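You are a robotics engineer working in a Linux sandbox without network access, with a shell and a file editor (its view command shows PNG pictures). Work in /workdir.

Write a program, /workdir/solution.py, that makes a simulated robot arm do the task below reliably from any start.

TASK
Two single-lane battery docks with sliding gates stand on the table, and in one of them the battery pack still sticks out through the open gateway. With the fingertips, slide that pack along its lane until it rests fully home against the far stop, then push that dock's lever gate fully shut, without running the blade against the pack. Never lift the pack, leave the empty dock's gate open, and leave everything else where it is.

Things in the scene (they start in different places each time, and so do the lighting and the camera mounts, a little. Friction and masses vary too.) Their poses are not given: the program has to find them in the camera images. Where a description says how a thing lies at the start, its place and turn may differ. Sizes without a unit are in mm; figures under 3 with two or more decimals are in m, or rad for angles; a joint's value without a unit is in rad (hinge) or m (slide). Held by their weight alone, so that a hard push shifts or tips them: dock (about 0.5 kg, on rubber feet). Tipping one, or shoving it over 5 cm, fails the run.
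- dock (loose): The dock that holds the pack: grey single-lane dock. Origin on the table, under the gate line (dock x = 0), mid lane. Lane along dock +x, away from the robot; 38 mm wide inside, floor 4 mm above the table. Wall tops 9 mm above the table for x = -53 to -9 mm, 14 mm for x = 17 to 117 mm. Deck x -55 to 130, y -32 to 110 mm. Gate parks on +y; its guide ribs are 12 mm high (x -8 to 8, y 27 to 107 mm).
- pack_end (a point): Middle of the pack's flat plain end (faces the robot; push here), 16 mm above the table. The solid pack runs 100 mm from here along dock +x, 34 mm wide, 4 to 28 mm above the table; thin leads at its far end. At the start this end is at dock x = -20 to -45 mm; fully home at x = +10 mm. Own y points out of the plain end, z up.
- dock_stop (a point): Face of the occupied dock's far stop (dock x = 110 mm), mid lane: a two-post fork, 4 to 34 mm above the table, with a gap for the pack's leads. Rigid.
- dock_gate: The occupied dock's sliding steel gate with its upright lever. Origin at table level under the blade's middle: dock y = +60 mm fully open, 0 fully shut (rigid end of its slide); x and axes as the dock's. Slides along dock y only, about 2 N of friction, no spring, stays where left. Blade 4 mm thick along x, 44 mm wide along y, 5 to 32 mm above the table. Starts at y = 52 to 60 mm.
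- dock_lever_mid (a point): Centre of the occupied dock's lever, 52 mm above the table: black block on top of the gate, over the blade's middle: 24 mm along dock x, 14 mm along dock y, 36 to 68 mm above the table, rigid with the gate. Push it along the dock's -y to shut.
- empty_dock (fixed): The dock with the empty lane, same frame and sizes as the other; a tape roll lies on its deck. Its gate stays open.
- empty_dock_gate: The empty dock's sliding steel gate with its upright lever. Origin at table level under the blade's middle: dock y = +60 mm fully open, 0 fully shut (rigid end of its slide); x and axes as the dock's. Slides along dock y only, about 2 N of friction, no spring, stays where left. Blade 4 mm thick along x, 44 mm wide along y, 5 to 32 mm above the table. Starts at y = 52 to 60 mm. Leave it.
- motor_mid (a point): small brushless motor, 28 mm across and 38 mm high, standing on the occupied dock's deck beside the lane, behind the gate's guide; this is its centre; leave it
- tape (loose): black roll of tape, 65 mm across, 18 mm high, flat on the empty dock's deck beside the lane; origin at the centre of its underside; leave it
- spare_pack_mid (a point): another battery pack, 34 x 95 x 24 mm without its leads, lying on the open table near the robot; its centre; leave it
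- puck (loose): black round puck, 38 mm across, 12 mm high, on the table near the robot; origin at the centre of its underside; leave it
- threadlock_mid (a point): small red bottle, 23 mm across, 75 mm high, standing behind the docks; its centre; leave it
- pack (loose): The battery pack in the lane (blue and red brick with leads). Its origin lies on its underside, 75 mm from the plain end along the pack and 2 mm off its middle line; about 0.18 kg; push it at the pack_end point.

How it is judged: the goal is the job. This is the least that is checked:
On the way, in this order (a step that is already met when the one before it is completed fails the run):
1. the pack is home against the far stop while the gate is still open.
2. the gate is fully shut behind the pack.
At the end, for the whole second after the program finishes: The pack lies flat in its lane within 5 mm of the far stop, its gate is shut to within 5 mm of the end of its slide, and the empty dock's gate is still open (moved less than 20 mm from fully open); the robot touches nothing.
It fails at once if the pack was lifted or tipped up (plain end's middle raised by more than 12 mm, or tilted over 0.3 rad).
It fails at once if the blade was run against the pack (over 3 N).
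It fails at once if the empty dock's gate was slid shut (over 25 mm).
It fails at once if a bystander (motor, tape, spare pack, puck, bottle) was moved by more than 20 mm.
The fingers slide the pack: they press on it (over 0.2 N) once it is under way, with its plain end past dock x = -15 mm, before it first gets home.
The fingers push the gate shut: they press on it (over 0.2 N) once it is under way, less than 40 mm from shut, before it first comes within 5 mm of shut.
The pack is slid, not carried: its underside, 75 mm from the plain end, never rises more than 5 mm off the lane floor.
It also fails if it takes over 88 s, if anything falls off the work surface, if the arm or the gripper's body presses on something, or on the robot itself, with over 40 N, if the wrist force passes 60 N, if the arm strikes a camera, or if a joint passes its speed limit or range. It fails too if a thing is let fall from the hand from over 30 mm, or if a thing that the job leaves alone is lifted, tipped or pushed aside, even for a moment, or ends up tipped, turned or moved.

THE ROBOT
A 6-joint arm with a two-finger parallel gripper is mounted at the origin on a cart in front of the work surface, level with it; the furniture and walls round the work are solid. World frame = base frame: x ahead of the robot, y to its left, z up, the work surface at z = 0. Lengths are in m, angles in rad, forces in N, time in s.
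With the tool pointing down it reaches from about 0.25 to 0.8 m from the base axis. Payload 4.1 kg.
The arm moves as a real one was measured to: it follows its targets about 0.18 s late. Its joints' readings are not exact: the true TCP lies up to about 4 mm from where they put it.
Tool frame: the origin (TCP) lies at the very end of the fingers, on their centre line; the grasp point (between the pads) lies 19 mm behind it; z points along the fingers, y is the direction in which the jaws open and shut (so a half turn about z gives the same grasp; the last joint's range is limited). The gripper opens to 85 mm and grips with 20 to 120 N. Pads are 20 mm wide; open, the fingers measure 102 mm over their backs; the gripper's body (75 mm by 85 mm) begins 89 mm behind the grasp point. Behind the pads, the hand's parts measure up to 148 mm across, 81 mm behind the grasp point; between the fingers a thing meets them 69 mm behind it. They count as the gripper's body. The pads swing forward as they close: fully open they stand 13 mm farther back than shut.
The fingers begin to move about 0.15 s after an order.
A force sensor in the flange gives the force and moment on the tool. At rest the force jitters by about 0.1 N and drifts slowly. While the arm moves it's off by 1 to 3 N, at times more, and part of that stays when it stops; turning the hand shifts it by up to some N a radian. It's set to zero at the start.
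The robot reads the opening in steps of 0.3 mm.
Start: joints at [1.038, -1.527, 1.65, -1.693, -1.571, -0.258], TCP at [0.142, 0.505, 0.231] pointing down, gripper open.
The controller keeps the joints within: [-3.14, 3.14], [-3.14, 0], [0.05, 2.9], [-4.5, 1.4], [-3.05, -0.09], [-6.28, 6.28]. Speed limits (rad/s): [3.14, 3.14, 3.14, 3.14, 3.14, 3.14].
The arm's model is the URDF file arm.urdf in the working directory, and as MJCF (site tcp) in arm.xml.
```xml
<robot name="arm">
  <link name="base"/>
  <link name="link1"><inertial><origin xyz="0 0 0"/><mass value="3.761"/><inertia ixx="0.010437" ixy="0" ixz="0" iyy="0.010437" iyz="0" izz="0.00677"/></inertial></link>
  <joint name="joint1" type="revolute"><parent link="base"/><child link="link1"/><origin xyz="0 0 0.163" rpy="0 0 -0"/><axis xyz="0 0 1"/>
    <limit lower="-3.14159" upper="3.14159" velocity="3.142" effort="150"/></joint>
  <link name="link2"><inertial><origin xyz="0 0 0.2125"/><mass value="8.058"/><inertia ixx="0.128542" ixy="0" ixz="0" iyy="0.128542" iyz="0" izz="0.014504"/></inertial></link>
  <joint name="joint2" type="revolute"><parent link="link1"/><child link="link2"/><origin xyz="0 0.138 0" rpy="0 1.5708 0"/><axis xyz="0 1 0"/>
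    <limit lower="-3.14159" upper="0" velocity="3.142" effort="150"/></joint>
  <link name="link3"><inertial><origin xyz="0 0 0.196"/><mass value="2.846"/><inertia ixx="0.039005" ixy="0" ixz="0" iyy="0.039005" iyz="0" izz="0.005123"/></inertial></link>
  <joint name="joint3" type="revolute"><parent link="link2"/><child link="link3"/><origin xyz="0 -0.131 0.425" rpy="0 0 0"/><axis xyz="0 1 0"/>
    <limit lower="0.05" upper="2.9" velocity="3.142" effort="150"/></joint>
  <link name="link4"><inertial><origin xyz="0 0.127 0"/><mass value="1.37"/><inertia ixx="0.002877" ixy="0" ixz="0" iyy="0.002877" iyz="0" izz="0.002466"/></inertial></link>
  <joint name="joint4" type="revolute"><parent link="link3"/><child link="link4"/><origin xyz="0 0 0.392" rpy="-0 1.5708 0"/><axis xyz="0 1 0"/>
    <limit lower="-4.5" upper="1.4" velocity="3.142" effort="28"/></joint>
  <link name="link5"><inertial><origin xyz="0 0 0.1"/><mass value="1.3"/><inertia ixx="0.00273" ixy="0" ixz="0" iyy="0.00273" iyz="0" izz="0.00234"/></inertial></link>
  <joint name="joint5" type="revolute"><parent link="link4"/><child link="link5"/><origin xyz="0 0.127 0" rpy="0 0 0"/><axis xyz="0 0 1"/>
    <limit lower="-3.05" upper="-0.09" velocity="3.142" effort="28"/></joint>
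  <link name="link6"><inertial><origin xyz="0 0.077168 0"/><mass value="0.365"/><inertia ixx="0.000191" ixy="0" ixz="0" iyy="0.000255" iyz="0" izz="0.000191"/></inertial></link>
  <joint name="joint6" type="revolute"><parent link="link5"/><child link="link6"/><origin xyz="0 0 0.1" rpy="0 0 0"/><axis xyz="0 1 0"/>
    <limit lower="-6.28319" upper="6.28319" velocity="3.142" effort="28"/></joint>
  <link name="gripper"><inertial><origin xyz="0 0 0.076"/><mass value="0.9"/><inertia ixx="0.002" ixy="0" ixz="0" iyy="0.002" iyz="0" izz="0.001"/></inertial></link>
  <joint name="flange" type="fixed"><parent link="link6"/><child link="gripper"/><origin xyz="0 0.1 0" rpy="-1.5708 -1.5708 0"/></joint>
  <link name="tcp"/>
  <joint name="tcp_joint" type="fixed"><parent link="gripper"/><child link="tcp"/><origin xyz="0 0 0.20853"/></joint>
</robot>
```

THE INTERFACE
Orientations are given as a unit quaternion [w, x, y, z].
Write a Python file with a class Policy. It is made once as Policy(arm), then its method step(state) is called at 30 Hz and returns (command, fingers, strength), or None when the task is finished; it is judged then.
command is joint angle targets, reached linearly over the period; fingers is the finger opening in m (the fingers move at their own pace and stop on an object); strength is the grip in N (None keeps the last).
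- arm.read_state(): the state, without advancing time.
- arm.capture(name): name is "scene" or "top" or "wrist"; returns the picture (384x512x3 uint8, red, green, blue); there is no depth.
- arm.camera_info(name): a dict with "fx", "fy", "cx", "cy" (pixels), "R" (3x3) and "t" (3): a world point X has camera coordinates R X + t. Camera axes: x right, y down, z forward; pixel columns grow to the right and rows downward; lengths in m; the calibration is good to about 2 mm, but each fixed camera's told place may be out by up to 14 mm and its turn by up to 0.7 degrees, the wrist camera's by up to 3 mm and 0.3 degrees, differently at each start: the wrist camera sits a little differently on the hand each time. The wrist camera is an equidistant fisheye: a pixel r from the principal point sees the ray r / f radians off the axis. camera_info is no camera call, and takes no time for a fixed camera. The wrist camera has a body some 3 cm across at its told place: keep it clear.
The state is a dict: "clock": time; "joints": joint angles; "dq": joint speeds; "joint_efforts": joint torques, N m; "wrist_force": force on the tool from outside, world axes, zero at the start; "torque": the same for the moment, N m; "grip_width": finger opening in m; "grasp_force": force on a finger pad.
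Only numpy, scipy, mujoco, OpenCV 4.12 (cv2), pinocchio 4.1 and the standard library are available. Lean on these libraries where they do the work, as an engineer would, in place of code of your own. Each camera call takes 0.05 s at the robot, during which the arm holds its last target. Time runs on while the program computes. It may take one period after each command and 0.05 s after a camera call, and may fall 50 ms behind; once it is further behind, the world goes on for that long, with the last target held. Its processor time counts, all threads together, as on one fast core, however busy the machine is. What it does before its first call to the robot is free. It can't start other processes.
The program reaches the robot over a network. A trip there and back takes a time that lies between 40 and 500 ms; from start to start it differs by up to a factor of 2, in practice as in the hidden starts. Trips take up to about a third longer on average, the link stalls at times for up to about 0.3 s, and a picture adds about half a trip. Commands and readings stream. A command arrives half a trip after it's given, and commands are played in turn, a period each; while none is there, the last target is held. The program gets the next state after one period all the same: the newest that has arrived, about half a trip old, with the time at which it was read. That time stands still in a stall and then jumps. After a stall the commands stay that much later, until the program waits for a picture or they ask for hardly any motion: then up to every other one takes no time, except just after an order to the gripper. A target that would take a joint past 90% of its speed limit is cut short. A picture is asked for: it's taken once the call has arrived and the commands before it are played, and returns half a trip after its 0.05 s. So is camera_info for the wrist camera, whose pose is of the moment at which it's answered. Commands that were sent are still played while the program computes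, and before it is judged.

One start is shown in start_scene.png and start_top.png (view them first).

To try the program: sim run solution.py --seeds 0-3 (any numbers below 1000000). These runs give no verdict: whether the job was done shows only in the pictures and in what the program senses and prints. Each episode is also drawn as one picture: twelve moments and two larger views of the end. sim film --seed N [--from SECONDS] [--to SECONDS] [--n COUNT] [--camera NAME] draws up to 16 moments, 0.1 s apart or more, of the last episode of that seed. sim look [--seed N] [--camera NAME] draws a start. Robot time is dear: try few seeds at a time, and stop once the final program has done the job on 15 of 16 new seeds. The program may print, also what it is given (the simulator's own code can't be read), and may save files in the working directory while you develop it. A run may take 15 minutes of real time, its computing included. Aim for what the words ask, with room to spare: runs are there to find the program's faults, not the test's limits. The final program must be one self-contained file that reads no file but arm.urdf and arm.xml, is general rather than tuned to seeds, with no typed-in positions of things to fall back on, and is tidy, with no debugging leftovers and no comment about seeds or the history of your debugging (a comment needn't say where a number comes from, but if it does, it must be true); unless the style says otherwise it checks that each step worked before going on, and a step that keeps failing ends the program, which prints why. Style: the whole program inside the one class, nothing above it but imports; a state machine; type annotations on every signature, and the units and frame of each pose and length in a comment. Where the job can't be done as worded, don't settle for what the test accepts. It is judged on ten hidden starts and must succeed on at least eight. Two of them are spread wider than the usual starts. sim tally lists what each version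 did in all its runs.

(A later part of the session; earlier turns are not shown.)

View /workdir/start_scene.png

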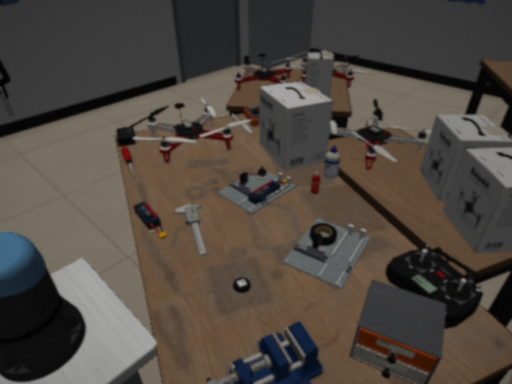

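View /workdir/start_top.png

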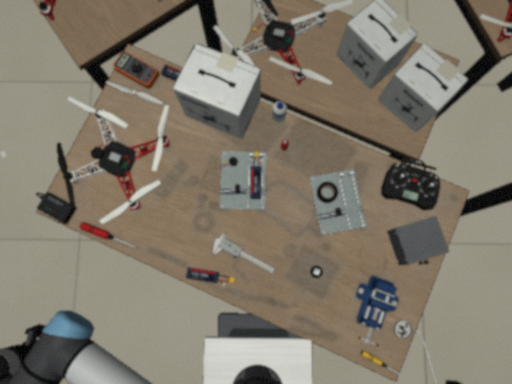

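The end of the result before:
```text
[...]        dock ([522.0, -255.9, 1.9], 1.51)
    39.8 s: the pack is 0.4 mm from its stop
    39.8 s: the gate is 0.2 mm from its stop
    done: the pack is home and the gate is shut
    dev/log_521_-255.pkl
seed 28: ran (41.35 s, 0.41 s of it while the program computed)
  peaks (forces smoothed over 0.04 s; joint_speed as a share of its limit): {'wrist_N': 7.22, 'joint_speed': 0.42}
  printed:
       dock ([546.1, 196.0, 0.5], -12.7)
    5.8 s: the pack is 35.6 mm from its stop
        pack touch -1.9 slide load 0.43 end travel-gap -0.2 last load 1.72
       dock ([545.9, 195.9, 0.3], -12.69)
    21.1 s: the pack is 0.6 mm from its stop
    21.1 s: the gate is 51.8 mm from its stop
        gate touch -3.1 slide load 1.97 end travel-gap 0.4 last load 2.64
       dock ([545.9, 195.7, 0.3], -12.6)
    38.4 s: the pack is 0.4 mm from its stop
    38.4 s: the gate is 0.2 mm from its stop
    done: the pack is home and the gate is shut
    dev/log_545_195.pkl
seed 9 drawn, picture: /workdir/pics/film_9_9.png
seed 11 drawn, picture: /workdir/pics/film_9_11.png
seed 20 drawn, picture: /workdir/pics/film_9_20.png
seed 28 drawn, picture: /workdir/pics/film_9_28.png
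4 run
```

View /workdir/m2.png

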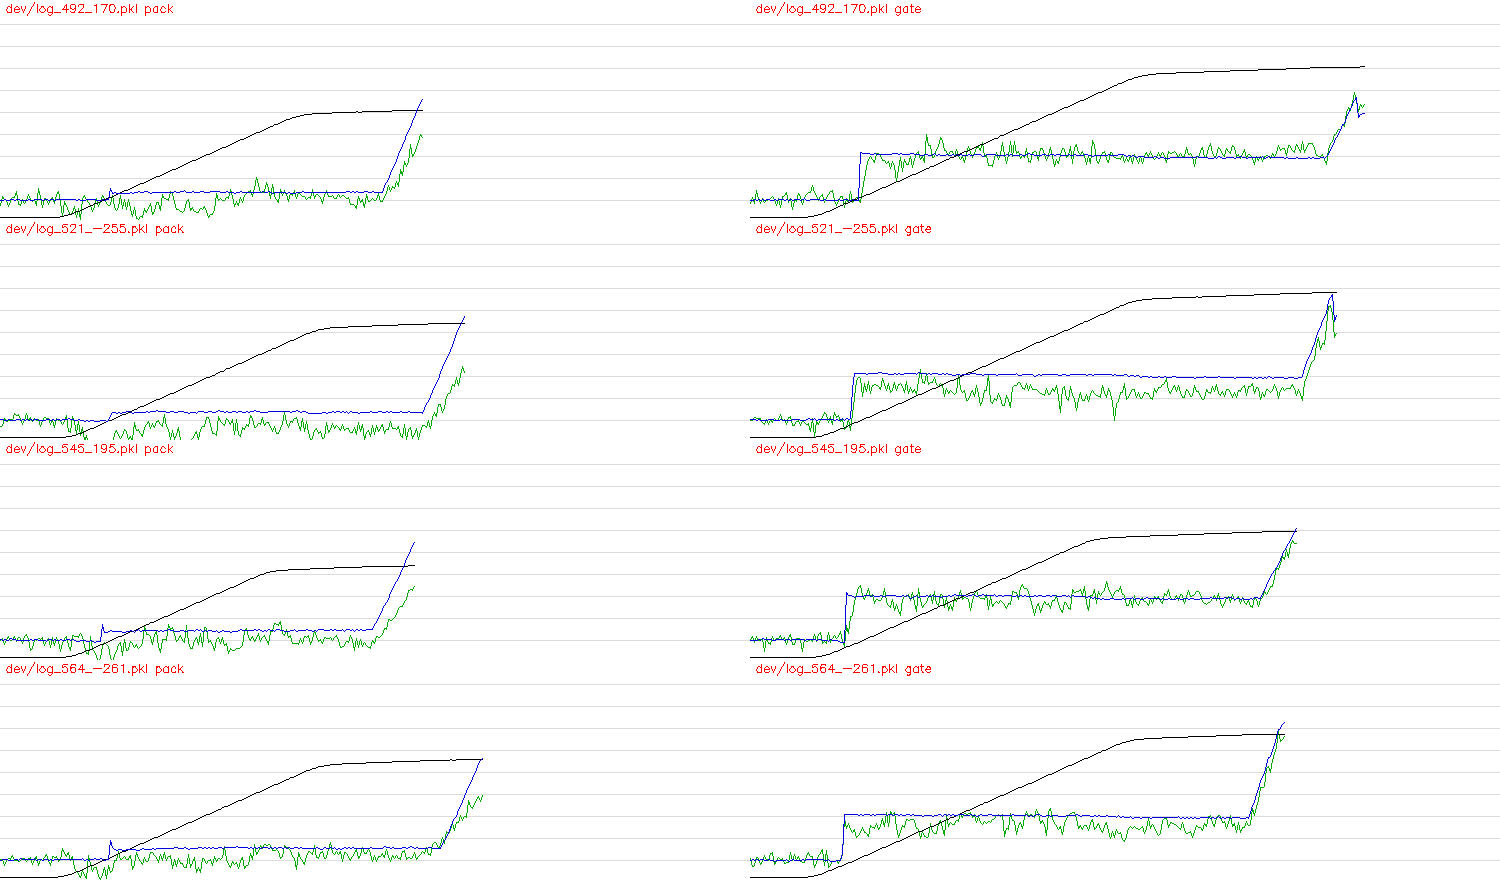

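```bash
cd /workdir; mv dev/log_* dev/old; cat solution.py dev/wrap.py - > dev/run2.py <<'E'
    def push_load(s):
        fake = s.pushes[s.slider.name]==1 and s.active.__name__=='push' and s.measured_advance()>s.gap-0.005
        return super().push_load()+(3 if fake else 0)
E
sim run dev/run2.py --seeds 2; cat solution.py
```

View /workdir/pics/film_9_28.png

```text
seed 2: ran (56.52 s, 0.35 s of it while the program computed)
  peaks (forces smoothed over 0.04 s; joint_speed as a share of its limit): {'wrist_N': 8.72, 'joint_speed': 0.36}
  printed:
       dock ([544.7, 38.3, 0.3], -11.09)
    5.8 s: the pack is 38.8 mm from its stop
        pack touch 0.8 slide load 0.63 end travel-gap -5.5 last load 3.71
       dock ([544.7, 38.4, 0.4], -11.06)
    19.2 s: the pack is 1.6 mm from its stop
    19.2 s: the gate is 58.6 mm from its stop
        gate touch 1.0 slide load 2.06 end travel-gap -5.6 last load 5.05
       dock ([544.6, 38.4, 0.5], -11.06)
    34.2 s: the pack is 1.4 mm from its stop
    34.2 s: the gate is 2.6 mm from its stop
        gate touch 1.5 slide load 1.9 end travel-gap -0.0 last load 2.64
       dock ([544.6, 38.4, 0.5], -11.09)
    53.7 s: the pack is 1.4 mm from its stop
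    53.7 s: the gate is -0.0 mm from its stop
    done: the pack is home and the gate is shut
    dev/log_544_38.pkl
seed 2 drawn, picture: /workdir/pics/film_10_2.png
1 run
from typing import Any, Callable, Generator, NamedTuple, Optional

import cv2
import mujoco
import numpy as np
from scipy.ndimage import gaussian_filter1d, maximum_filter1d, uniform_filter1d
from scipy.optimize import least_squares
from scipy.spatial.transform import Rotation


class Policy:
    """Slides the battery pack home in its dock, then pushes that dock's gate shut.

    State machine:

        survey -> inspect -> lower -> push -> withdraw -> inspect -> ... -> done | failed

    `inspect` measures dock, pack and gate with the wrist camera. That checks the last
    push and picks the next one: the pack until it is home, and only then the gate.
    Each state is a generator that yields once per control period and returns the name
    of the next state.

    Units are m, rad, N and s. The world frame is the robot's base frame. The dock frame
    has its origin on the table under the gate line, mid lane, x along the lane and z up.
    A pose is [x, y, z, yaw] in the world frame. The tool always points down, fingers
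    shut, with tool x along dock -y: the hand's narrow side then passes the lever, and
    the wrist camera looks onto the dock.
    """

    class Slider(NamedTuple):
        """A dark block that is pushed along one dock axis until it meets a stop."""

        name: str
        axis: int                      # dock axis of travel: 0 is x, 1 is y
        sign: float                    # direction of the push along that axis
        home: float                    # m, dock frame: its pushed face when it is at the stop
        max_gap: float                 # m before that at which it is still looked for
        length: float                  # m, along the axis of travel
        width: float                   # m, across it
        top: float                     # m, dock frame: height of its top face
        finger: float                  # m, from the TCP to the finger face that pushes
        tip_z: tuple[float, float]     # m, dock frame: TCP height at first, and at its lowest
        touch_load: float              # N, more than this means the fingers are on it
        stop_load: float               # N over the sliding load that means it is at the stop
        overrun: float                 # m past the predicted stop at which a push ends anyway

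    class Search(NamedTuple):
        """How widely and how finely the dock is looked for round a world pose."""

        reach: tuple[float, float]     # +- m, in world x and y
        turn: float                    # +- rad, in yaw
        cell: float                    # m, step in position
        turn_step: float               # rad, step in yaw
        pack_weight: float             # how much a pack in the lane counts against the deck
        min_score: float               # correlation below which nothing is found

    PACK = Slider(name="pack", axis=0, sign=1.0, home=0.010, max_gap=0.075,
                  length=0.100, width=0.034, top=0.028, finger=0.0085,
                  tip_z=(0.015, 0.015), touch_load=0.2, stop_load=1.0, overrun=0.005)
    GATE = Slider(name="gate", axis=1, sign=-1.0, home=0.007, max_gap=0.066,
                  length=0.014, width=0.024, top=0.068, finger=0.010,
                  tip_z=(0.055, 0.041), touch_load=0.8, stop_load=0.5, overrun=0.0025)

    # The deck's top face: m, dock frame.
    DECK_X = (-0.055, 0.130)
    DECK_Y = (-0.032, 0.110)
    DECK_Z = 0.004

    # The wide search covers what the arm reaches, with the lane leading away from the robot,
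    # and tells the docks apart by the pack. The near one goes by the deck, as the pack moves.
    WORKSPACE_CENTRE = np.array([0.525, 0.0, 0.0, 0.0])   # world pose
    WIDE_SEARCH = Search(reach=(0.275, 0.45), turn=0.8, cell=0.006, turn_step=0.1,
                         pack_weight=2.0, min_score=0.5)
    NEAR_SEARCH = Search(reach=(0.06, 0.06), turn=0.2, cell=0.004, turn_step=0.04,
                         pack_weight=0.0, min_score=0.3)

    VIEW_TIP = np.array([-0.008, 0.092, 0.130])     # m, dock frame: TCP for wrist pictures
    VIEW_TOLERANCE = 0.025     # m, farther than this from VIEW_TIP the picture is taken again
    STANDOFF = 0.008           # m between finger and slider when the fingers come down
    AIM_ERROR = 0.006          # m, how far from the camera's prediction a touch may come
    CREEP_ZONE = 0.0015        # m before the predicted stop that are covered at CREEP_SPEED
    HOME_TOLERANCE = 0.002     # m, largest measured gap that counts as at the stop

    PERIOD = 1 / 30            # s
    SLIDE_SPEED = 0.012        # m/s
    CREEP_SPEED = 0.001        # m/s, slow because a felt stop is answered up to 1 s late
    WIPE_SPEED = 0.0012        # m/s, downward while pushing
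    GRIP = 25.0                # N
    MOMENT_ARM = 0.29          # m, wrist moment per N of sideways force at the fingertips
    JAM_LOAD = 2.0             # N over the sliding load that ends a push anywhere
    LANDING_FORCE = 8.0        # N upward that ends a descent

    MAX_PUSHES = 3             # per slider
    MAX_LOOKS = 4              # per measurement
    LAST_PUSH_START = 70.0     # s, a push begun later would not end in time

    def __init__(self, arm: Any) -> None:
        self.arm = arm
        self.model = mujoco.MjModel.from_xml_path("arm.xml")
        self.data = mujoco.MjData(self.model)
        self.states: dict[str, Callable[[], Generator[None, None, str]]] = {
            "survey": self.survey, "inspect": self.inspect, "lower": self.lower,
            "push": self.push, "withdraw": self.withdraw}
        self.active = self.survey()
        self.reading: dict[str, Any] = {}
        self.joints = np.zeros(6)      # rad, commanded
        self.target = np.zeros(4)      # commanded world pose of the TCP; yaw of tool x
        self.dock = np.zeros(4)        # world pose of the occupied dock
        self.slider = self.PACK        # what is being pushed
        self.gap = 0.0                 # m that it has left to go
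        self.pushes = {self.PACK.name: 0, self.GATE.name: 0}

    def step(self, state: dict[str, Any]) -> Optional[tuple[np.ndarray, float, float]]:
        """Runs the state machine for one control period."""
        self.reading = state
        while True:
            try:
                next(self.active)
                return self.joints.copy(), 0.0, self.GRIP
            except StopIteration as end:
                if end.value in ("done", "failed"):
                    return None
                self.active = self.states[end.value]()

    # ---------------------------------------------------------------- states

    def survey(self) -> Generator[None, None, str]:
        """Finds the occupied dock roughly in the top camera and brings the hand over it."""
        self.joints = np.array(self.reading["joints"], dtype=float)
        position, rotation = self.forward(self.joints)
        self.target = np.append(position, np.arctan2(rotation[1, 0], rotation[0, 0]))
        for _ in range(self.MAX_LOOKS):
            picture = self.take_picture("top")
            dock = self.match_dock(picture, self.WORKSPACE_CENTRE, self.WIDE_SEARCH)
            if dock is not None:
                self.dock = dock
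                above = self.tool_pose(self.VIEW_TIP)
                above[2] = self.target[2]
                yield from self.move(above, 3.2)
                return "inspect"
            yield
        return self.fail("the top camera shows no dock with a pack in it")

    def inspect(self) -> Generator[None, None, str]:
        """Measures dock, pack and gate from above and decides what to push next."""
        for _ in range(self.MAX_LOOKS):
            yield from self.move(self.tool_pose(self.VIEW_TIP), 1.2)
            if not (yield from self.settle()):
                return self.fail("the arm does not reach its viewing pose")
            picture = self.take_picture("wrist")
            rough = self.match_dock(picture, self.dock, self.NEAR_SEARCH)
            if rough is None:
                continue
            dock = self.fit_deck(picture, rough)
            self.dock = rough if dock is None else dock
            off_view = np.linalg.norm(self.to_dock(self.target[:3]) - self.VIEW_TIP)
            if dock is None or off_view > self.VIEW_TOLERANCE:
                continue
            for slider in (self.PACK, self.GATE):
                gap = self.measure_gap(picture, slider)
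                if gap is None:
                    break
                print(f"{self.reading['clock']:.1f} s: the {slider.name} is "
                      f"{gap * 1e3:.1f} mm from its stop")
                if gap > self.HOME_TOLERANCE:
                    return self.begin_push(slider, gap)
            else:
                print("done: the pack is home and the gate is shut")
                return "done"
        return self.fail("the wrist camera cannot make out the dock, its pack and its lever")

    def lower(self) -> Generator[None, None, str]:
        """Brings the fingertips down just behind the slider."""
        slider = self.slider
        yield from self.move(self.push_pose(-self.STANDOFF, self.VIEW_TIP[2]), 1.2)
        free_force = self.reading["wrist_force"][2]
        for _ in self.move(self.push_pose(-self.STANDOFF, slider.tip_z[0]), 2.0):
            if self.reading["wrist_force"][2] - free_force > self.LANDING_FORCE:
                print(f"the fingers landed on something behind the {slider.name}")
                return "withdraw"
            yield
        if not (yield from self.settle()):
            print(f"the fingers did not get down behind the {slider.name}")
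            return "withdraw"
        return "push"

    def push(self) -> Generator[None, None, str]:
        """Slides the slider along, and creeps the last bit until the stop is felt.

        The dock slips at little more than the gate's own friction. So the place of the
        first touch and the measured gap bound the stroke, and on the lever the fingers
        wipe slowly downward, which presses the dock onto its feet.
        """
        slider = self.slider
        at_rest = []
        for _ in range(10):
            at_rest.append(self.push_load())
            yield
        tare = float(np.median(at_rest))

        advance, height, speed = -self.STANDOFF, slider.tip_z[0], 0.0   # as in push_pose; m/s
        places: list[float] = []   # m, measured advance
        loads: list[float] = []    # N against the push
        clock = None
        while True:
            if self.reading["clock"] != clock:
                clock = self.reading["clock"]
                places.append(self.measured_advance())
                loads.append(self.push_load() - tare)
            touch = self.first_touch(places, loads)
            if touch is None:
                stop, doubt, sliding_load = self.gap, self.AIM_ERROR, 2 * slider.touch_load
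            else:
                stop = self.gap + (places[touch - 1] + places[touch]) / 2
                doubt, sliding_load = 0.0, float(np.median(loads[touch:]))
            near_stop = touch is not None and places[-1] > stop - 2 * self.CREEP_ZONE
            if min(loads[-2:]) > sliding_load + (slider.stop_load if near_stop else self.JAM_LOAD):
                break
            limit = stop + max(doubt, slider.overrun)
            if advance >= limit:
                yield from self.settle()
                break
            to_creep_zone = stop - doubt - self.CREEP_ZONE - advance
            speed = min(speed + self.CREEP_SPEED, self.SLIDE_SPEED,
                        self.CREEP_SPEED + 4.0 * max(to_creep_zone, 0.0))
            advance += speed * self.PERIOD
            height = max(height - self.WIPE_SPEED * self.PERIOD, slider.tip_z[1])
            self.command(self.push_pose(advance, height))
            yield
        retreat = max(places[-1] - self.STANDOFF, -self.STANDOFF)
        yield from self.move(self.push_pose(retreat, height), 0.5)
        return "withdraw"

    def withdraw(self) -> Generator[None, None, str]:
        """Raises the fingers straight up, clear of the dock."""
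        above = self.target.copy()
        above[2] = self.dock[2] + self.VIEW_TIP[2]
        yield from self.move(above, 1.2)
        return "inspect"

    def begin_push(self, slider: Slider, gap: float) -> str:
        """Names the next state for a slider that is `gap` m short of its stop."""
        if slider is self.PACK and self.pushes[self.GATE.name] > 0:
            return self.fail("the pack has left its stop, and the gate is in the fingers' way")
        if self.pushes[slider.name] >= self.MAX_PUSHES:
            return self.fail(f"the {slider.name} is short of its stop after every push")
        if self.reading["clock"] > self.LAST_PUSH_START:
            return self.fail(f"no time is left to push the {slider.name}")
        if self.reading["grip_width"] > 0.003:
            return self.fail("the fingers did not shut")
        self.slider, self.gap = slider, gap
        self.pushes[slider.name] += 1
        return "lower"

    @staticmethod
    def fail(reason: str) -> str:
        """Prints why the program gives up, and names the final state."""
        print(f"failed: {reason}")
        return "failed"

    # ---------------------------------------------------------------- touch

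    def push_load(self) -> float:
        """Force (N, with the sensor's offset) against the push.

        It is taken from the wrist moment, which is far less noisy than the force.
        """
        direction = np.zeros(3)
        direction[self.slider.axis] = self.slider.sign
        moment_axis = np.cross([0.0, 0.0, 1.0], self.spin(self.dock[3]) @ direction)
        return float(moment_axis @ self.reading["torque"]) / self.MOMENT_ARM

    def first_touch(self, places: list[float], loads: list[float]) -> Optional[int]:
        """Index of the sample at which the load stepped up for good, if that is plausible."""
        index = int(np.argmin(np.cumsum(np.array(loads) - self.slider.touch_load))) + 1
        if index + 5 > len(loads) or abs(places[index]) > self.AIM_ERROR:
            return None
        return index

    def touch_place(self) -> float:
        """TCP coordinate (m, dock frame, along the axis of travel) of the expected touch."""
        slider = self.slider
        return slider.home - slider.sign * (self.gap + slider.finger)

    def push_pose(self, advance: float, height: float) -> np.ndarray:
        """World pose of the TCP `advance` m past the expected touch, at dock z = `height` m."""
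        tip = np.array([0.0, 0.0, height])
        tip[self.slider.axis] = self.touch_place() + self.slider.sign * advance
        return self.tool_pose(tip)

    def measured_advance(self) -> float:
        """How far (m) the joint readings put the TCP past the expected touch."""
        tip = self.to_dock(self.forward(self.reading["joints"])[0])
        return float(self.slider.sign * (tip[self.slider.axis] - self.touch_place()))

    # ---------------------------------------------------------------- vision

    def take_picture(self, camera: str) -> dict[str, Any]:
        """The camera's calibration, with two float images: `warmth` and `brightness`."""
        rgb = self.arm.capture(camera).astype(np.float32)
        warmth = (rgb[..., 0] - rgb[..., 2]) / (rgb.sum(axis=2) + 30.0)   # high on the wood
        green = rgb[..., 1]                                               # low on blue and red
        return {**self.arm.camera_info(camera), "fisheye": camera == "wrist",
                "warmth": np.clip(warmth, -0.1, 0.2), "brightness": green / np.median(green)}

    def project(self, picture: dict[str, Any], pose: np.ndarray, points: np.ndarray) -> np.ndarray:
        """Pixels of `points` (m, shape [..., 3]) given in the frame with world pose `pose`."""
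        rays = self.to_world(pose, points) @ np.transpose(picture["R"]) + picture["t"]
        if picture["fisheye"]:
            radius = np.hypot(rays[..., :1], rays[..., 1:2]) + 1e-12
            scale = np.arctan2(radius, rays[..., 2:]) / radius
        else:
            scale = 1.0 / rays[..., 2:]
        focal, centre = [picture["fx"], picture["fy"]], [picture["cx"], picture["cy"]]
        return rays[..., :2] * scale * focal + centre

    @staticmethod
    def sample(image: np.ndarray, pixels: np.ndarray) -> np.ndarray:
        """Image values on a grid of pixels (shape [rows, columns, 2])."""
        return cv2.remap(image, pixels.astype(np.float32), None, cv2.INTER_LINEAR,
                         borderMode=cv2.BORDER_REPLICATE)

    def match_dock(self, picture: dict[str, Any], around: np.ndarray,
                   search: Search) -> Optional[np.ndarray]:
        """Rough world pose of a dock, a grey deck on wood, near the world pose `around`."""
        cell = search.cell   # m
        rim = 4.5 * cell   # m of wood round the deck
        xs = np.arange(self.DECK_X[0] - rim, self.DECK_X[1] + rim, cell)   # m, dock frame
        ys = np.arange(self.DECK_Y[0] - rim, self.DECK_Y[1] + rim, cell)
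        x, y = np.meshgrid(xs, ys, indexing="ij")
        deck = ((x > self.DECK_X[0]) & (x < self.DECK_X[1])
                & (y > self.DECK_Y[0]) & (y < self.DECK_Y[1]))
        pack = (np.abs(x - 0.025) < self.PACK.length / 2) & (np.abs(y) < self.PACK.width / 2)
        template = np.dstack([~deck, search.pack_weight * pack]).astype(np.float32)
        darkness = np.clip(1.0 - picture["brightness"], 0.0, 1.0)
        features = np.dstack([picture["warmth"] / 0.15, search.pack_weight * darkness])

        radius = np.hypot(*search.reach)
        x, y = np.meshgrid(np.arange(xs[0] - radius, xs[-1] + radius, cell),
                           np.arange(ys[0] - radius, ys[-1] + radius, cell), indexing="ij")
        grid = np.dstack([x, y, np.full_like(x, self.DECK_Z)])
        best_score, best_pose = search.min_score, None
        for turn in np.arange(-search.turn, search.turn + 1e-6, search.turn_step):
            frame = around + [0.0, 0.0, 0.0, turn]
            rectified = self.sample(features, self.project(picture, frame, grid))
            scores = cv2.matchTemplate(rectified, template, cv2.TM_CCOEFF_NORMED)
            shifts = grid[:scores.shape[0], :scores.shape[1]] - [xs[0], ys[0], self.DECK_Z]
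            origins = self.to_world(frame, shifts)
            scores[np.any(np.abs(origins - around[:3])[..., :2] > search.reach, axis=2)] = 0.0
            peak = np.unravel_index(np.argmax(scores), scores.shape)
            if scores[peak] > best_score:
                best_score, best_pose = scores[peak], np.append(origins[peak], frame[3])
        return best_pose

    def fit_deck(self, picture: dict[str, Any], pose: np.ndarray) -> Optional[np.ndarray]:
        """Refines the dock's world pose by fitting the deck's outline to the grey-wood edge."""
        corners = np.array([[self.DECK_X[i], self.DECK_Y[j], self.DECK_Z]
                            for i, j in ((0, 0), (1, 0), (1, 1), (0, 1))])   # m, dock frame
        sides = np.roll(corners, -1, axis=0) - corners
        shares = np.linspace(0.1, 0.9, 30)
        outline = (corners[:, None] + sides[:, None] * shares[:, None]).reshape(-1, 3)
        along = np.repeat(sides / np.linalg.norm(sides, axis=1)[:, None], len(shares), axis=0)
        outward = np.cross(along, [0.0, 0.0, 1.0])

        def misfit(guess: np.ndarray, seen: np.ndarray, normals: np.ndarray) -> np.ndarray:
            """Pixels between the outline at world pose `guess` and the edge as seen."""
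            return np.sum((self.project(picture, guess, outline) - seen) * normals, axis=1)

        for margin in (0.012, 0.005, 0.003):   # m to either side of the outline
            offsets = np.arange(-margin, margin, 0.0002)
            combs = outline[:, None] + outward[:, None] * offsets[:, None]
            profiles = self.sample(picture["warmth"], self.project(picture, pose, combs))
            slopes = gaussian_filter1d(profiles, 4, axis=1, order=1)
            edge = outline + outward * offsets[slopes.argmax(axis=1), None]
            pixels = self.project(picture, pose, edge)
            tangents = self.project(picture, pose, edge + 0.001 * along) - pixels
            across = tangents[:, ::-1] * [1, -1] / np.linalg.norm(tangents, axis=1)[:, None]
            fit = least_squares(misfit, pose, args=(pixels, across), loss="cauchy",
                                f_scale=0.5, x_scale=[0.001, 0.001, 0.001, 0.01])
            pose = fit.x

        # Most of every side must lie on a real edge, and the dock must stand on the table.
        strength = slopes.max(axis=1)
        on_edge = (np.abs(fit.fun) < 1.0) & (strength > 0.35 * np.median(strength))
        found = on_edge.reshape(4, -1).mean(axis=1).min() > 0.5 and abs(pose[2]) < 0.012
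        return pose if found else None

    def measure_gap(self, picture: dict[str, Any], slider: Slider) -> Optional[float]:
        """How far (m) a slider is from its stop, from the top edge of the face to be pushed."""
        cell = 0.0002   # m
        ahead = np.arange(-slider.max_gap - slider.length, slider.length + 0.015, cell)
        strip = np.full((len(ahead), 15, 3), slider.top)   # m, dock frame
        strip[..., slider.axis] = slider.home + slider.sign * ahead[:, None]
        strip[..., 1 - slider.axis] = np.linspace(-0.35, 0.35, 15) * slider.width
        pixels = self.project(picture, self.dock, strip)
        profile = self.sample(picture["brightness"], pixels).mean(axis=1)
        slope = gaussian_filter1d(profile, 4, order=1)

        # In the direction of the push it turns dark, stays dark for one length, then turns
        # bright. The far edge may be a few mm out, as the camera can see that end's face.
        cells = round(slider.length / cell)
        starts = np.flatnonzero((ahead > -slider.max_gap) & (ahead < 0.006))
        near_edge = np.maximum(-slope[starts], 0.0)
        far_edge = np.maximum(maximum_filter1d(slope, round(0.008 / cell))[starts + cells], 0.0)
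        inside = uniform_filter1d(profile, cells)[starts + cells // 2]
        darkness = np.maximum(np.percentile(profile, 80) - inside, 0.0)
        best = np.argmax(near_edge * far_edge * darkness)
        if min(near_edge[best], far_edge[best]) < 0.01 or darkness[best] < 0.15:
            return None
        return float(-ahead[starts[best]])

    # ---------------------------------------------------------------- frames and motion

    @staticmethod
    def spin(yaw: float) -> np.ndarray:
        """Rotation matrix for `yaw` rad about z."""
        return Rotation.from_euler("z", yaw).as_matrix()

    def to_world(self, pose: np.ndarray, points: np.ndarray) -> np.ndarray:
        """World coordinates (m) of points given in the frame with world pose `pose`."""
        return points @ self.spin(pose[3]).T + pose[:3]

    def to_dock(self, point: np.ndarray) -> np.ndarray:
        """Dock coordinates (m) of a world point."""
        return (point - self.dock[:3]) @ self.spin(self.dock[3])

    def tool_pose(self, tip: np.ndarray) -> np.ndarray:
        """World pose of the tool with its TCP at `tip` (m, dock frame)."""
        return np.append(self.to_world(self.dock, tip), self.dock[3] - np.pi / 2)

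    def forward(self, joints: np.ndarray) -> tuple[np.ndarray, np.ndarray]:
        """Position (m) and rotation matrix of the TCP in the world frame."""
        self.data.qpos[:] = joints
        mujoco.mj_kinematics(self.model, self.data)
        mujoco.mj_comPos(self.model, self.data)
        site = self.data.site("tcp")
        return site.xpos.copy(), site.xmat.reshape(3, 3).copy()

    def command(self, pose: np.ndarray) -> None:
        """Sets the joint targets for a world pose of the TCP near the last one."""
        wanted = self.spin(pose[3]) @ np.diag([1.0, -1.0, -1.0])
        jacobian = np.zeros((6, 6))
        for _ in range(3):
            position, rotation = self.forward(self.joints)
            turn = Rotation.from_matrix(wanted @ rotation.T).as_rotvec()
            mujoco.mj_jacSite(self.model, self.data, jacobian[:3], jacobian[3:],
                              self.model.site("tcp").id)
            self.joints += np.linalg.solve(jacobian, np.append(pose[:3] - position, turn))
        self.target = pose

    def move(self, goal: np.ndarray, duration: float) -> Generator[None, None, None]:
        """Moves the TCP in a straight line to a world pose, with minimum jerk."""
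        start = self.target
        for u in np.linspace(0.0, 1.0, round(duration / self.PERIOD) + 1)[1:]:
            self.command(start + (goal - start) * u**3 * (10 - 15 * u + 6 * u**2))
            yield

    def settle(self) -> Generator[None, None, bool]:
        """Holds the target until the arm reports that it rests there; False if it never does."""
        for _ in range(round(2.5 / self.PERIOD)):
            error = np.linalg.norm(self.forward(self.reading["joints"])[0] - self.target[:3])
            if error < 0.0005 and np.max(np.abs(self.reading["dq"])) < 0.01:
                return True
            yield
        return False
```

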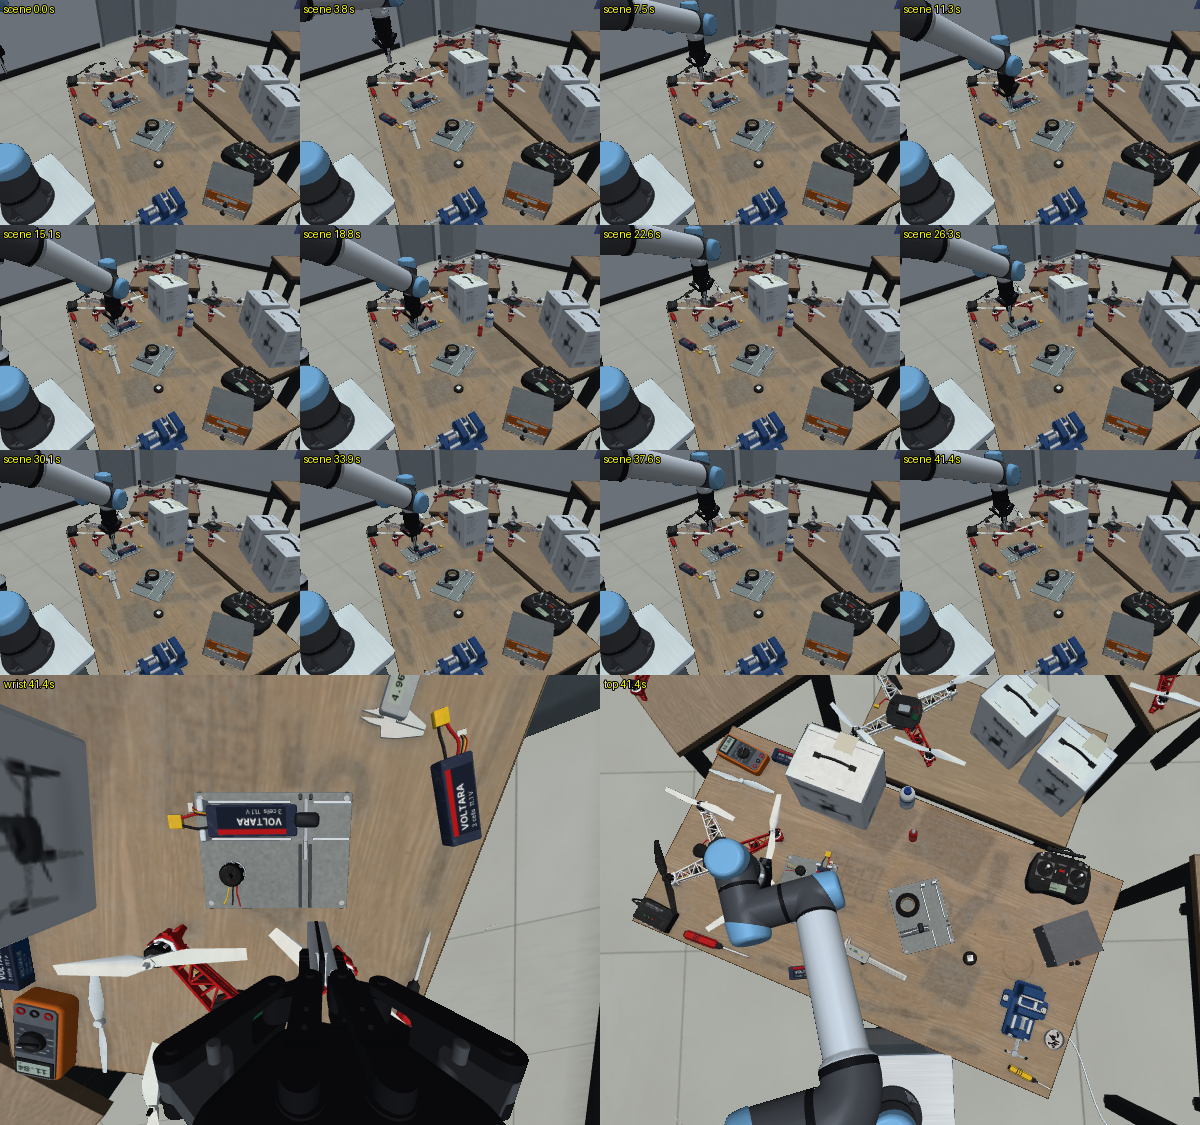

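```bash
cd /workdir; python - <<'E'
import pickle,numpy as np
A=np.zeros((3,3));b=np.zeros(3)
for f,uv in [('502_174',(171,263)),('545_195',(232,219))]:
    im,ci,_=pickle.load(open(f'dev/old/log_{f}.pkl','rb'))[1][-1]
    d=np.array([(uv[0]-ci['cx'])/ci['fx'],(uv[1]-ci['cy'])/ci['fy']]); r=np.linalg.norm(d); v=ci['R'].T@np.r_[d/r*np.sin(r),np.cos(r)]; c=-ci['R'].T@ci['t']
    M=np.eye(3)-np.outer(v,v); A+=M; b+=M@c
print('prop tip',np.linalg.solve(A,b))
s=open('solution.py').read()
s=s.replace("HOME_TOLERANCE = 0.002     #","HOME_TOLERANCE = 0.0014    #")
s=s.replace("LAST_PUSH_START = 70.0     # s, a push begun later would not end in time","LAST_PUSH_START = 62.0     # s, a push begun later might not end in time")
s=s.replace('''            for slider in (self.PACK, self.GATE):
''','''            for slider in (self.PACK, self.GATE):
''')
s=s.replace('''                if gap > self.HOME_TOLERANCE:
                    return self.begin_push(slider, gap)
''','''                shut_in = slider is self.PACK and self.pushes[self.GATE.name] > 0
                if shut_in and gap > 2 * self.HOME_TOLERANCE:
                    return self.fail("the pack has left its stop, and the gate is in the way")
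                if not shut_in and gap > self.HOME_TOLERANCE:
                    return self.begin_push(slider, gap)
''')
s=s.replace('''        if slider is self.PACK and self.pushes[self.GATE.name] > 0:
            return self.fail("the pack has left its stop, and the gate is in the fingers' way")
''','')
s=s.replace('''        advance, height, speed = -self.STANDOFF, slider.tip_z[0], 0.0   # as in push_pose; m/s
''','''        advance = -self.STANDOFF   # m past the expected touch, commanded, as are stop and limit
        height = slider.tip_z[0]   # m, dock frame
        speed = 0.0                # m/s
''').replace("# m past the expected touch, commanded, as are stop and limit","# m past the expected touch, like `stop` and `limit` below")
s=s.replace("        retreat = max(places[-1] - self.STANDOFF, -self.STANDOFF)\n","        retreat = max(places[-1] - self.STANDOFF, -self.STANDOFF)   # m, as `advance`\n")
s=s.replace('''        ahead = np.arange(-slider.max_gap''','''        # `ahead` is in m past the home place of the pushed face, in the direction of the push.
        ahead = np.arange(-slider.max_gap''')
s=s.replace('''        cell = search.cell   # m
        rim = 4.5 * cell   # m of''','''        cell = search.cell   # m
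        rim = 4.5 * cell     # m of''')
s=s.replace('''        pack = (np.abs(x - 0.025) < self.PACK.length / 2) & (np.abs(y) < self.PACK.width / 2)
''','''        middle = 0.025       # m, dock x of the middle of a pack that sticks out
        pack = (np.abs(x - middle) < self.PACK.length / 2) & (np.abs(y) < self.PACK.width / 2)
''')
s=s.replace("        radius = np.hypot(*search.reach)\n","        # The picture is rectified onto the deck's plane (m, in a trial frame) at each yaw.\n        radius = np.hypot(*search.reach)\n")
s=s.replace("                above = self.tool_pose(self.VIEW_TIP)\n","                above = self.tool_pose(self.VIEW_TIP)   # world pose, kept at the start height\n")
s=s.replace("        above = self.target.copy()\n","        above = self.target.copy()   # world pose\n")
open('solution.py','w').write(s)
E
awk 'length>100' solution.py; sim run solution.py --seeds 100-103
```

```text
prop tip [0.58177566 0.26684623 0.137928  ]
seed 100: ran (41.63 s, 0.34 s of it while the program computed)
  peaks (forces smoothed over 0.04 s; joint_speed as a share of its limit): {'wrist_N': 7.22, 'joint_speed': 0.39}
  printed:
    5.6 s: the pack is 50.4 mm from its stop
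    21.4 s: the pack is 0.6 mm from its stop
    21.4 s: the gate is 58.4 mm from its stop
    39.1 s: the pack is 0.4 mm from its stop
    39.1 s: the gate is -0.0 mm from its stop
    done: the pack is home and the gate is shut
seed 101: ran (43.47 s, 0.62 s of it while the program computed)
  peaks (forces smoothed over 0.04 s; joint_speed as a share of its limit): {'wrist_N': 12.63, 'joint_speed': 0.43}
  printed:
    6.2 s: the pack is 49.4 mm from its stop
    23.3 s: the pack is 0.4 mm from its stop
    23.3 s: the gate is 53.0 mm from its stop
    40.5 s: the pack is 0.2 mm from its stop
    40.5 s: the gate is 0.2 mm from its stop
    done: the pack is home and the gate is shut
seed 102: ran (40.58 s, 0.36 s of it while the program computed)
  peaks (forces smoothed over 0.04 s; joint_speed as a share of its limit): {'wrist_N': 8.23, 'joint_speed': 0.33}
  printed:
    5.7 s: the pack is 49.0 mm from its stop
    21.2 s: the pack is 0.6 mm from its stop
    21.2 s: the gate is 55.6 mm from its stop
    38.2 s: the pack is 0.6 mm from its stop
    38.2 s: the gate is -0.0 mm from its stop
    done: the pack is home and the gate is shut
seed 103: ran (41.09 s, 0.4 s of it while the program computed)
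  peaks (forces smoothed over 0.04 s; joint_speed as a share of its limit): {'wrist_N': 8.05, 'joint_speed': 0.3}
  printed:
    5.7 s: the pack is 44.0 mm from its stop
    21.6 s: the pack is 0.4 mm from its stop
    21.6 s: the gate is 59.6 mm from its stop
    38.7 s: the pack is -0.0 mm from its stop
    38.7 s: the gate is -0.0 mm from its stop
    done: the pack is home and the gate is shut
seed 100 drawn, picture: /workdir/pics/film_14_100.png
seed 101 drawn, picture: /workdir/pics/film_14_101.png
seed 102 drawn, picture: /workdir/pics/film_14_102.png
seed 103 drawn, picture: /workdir/pics/film_14_103.png
4 run
```

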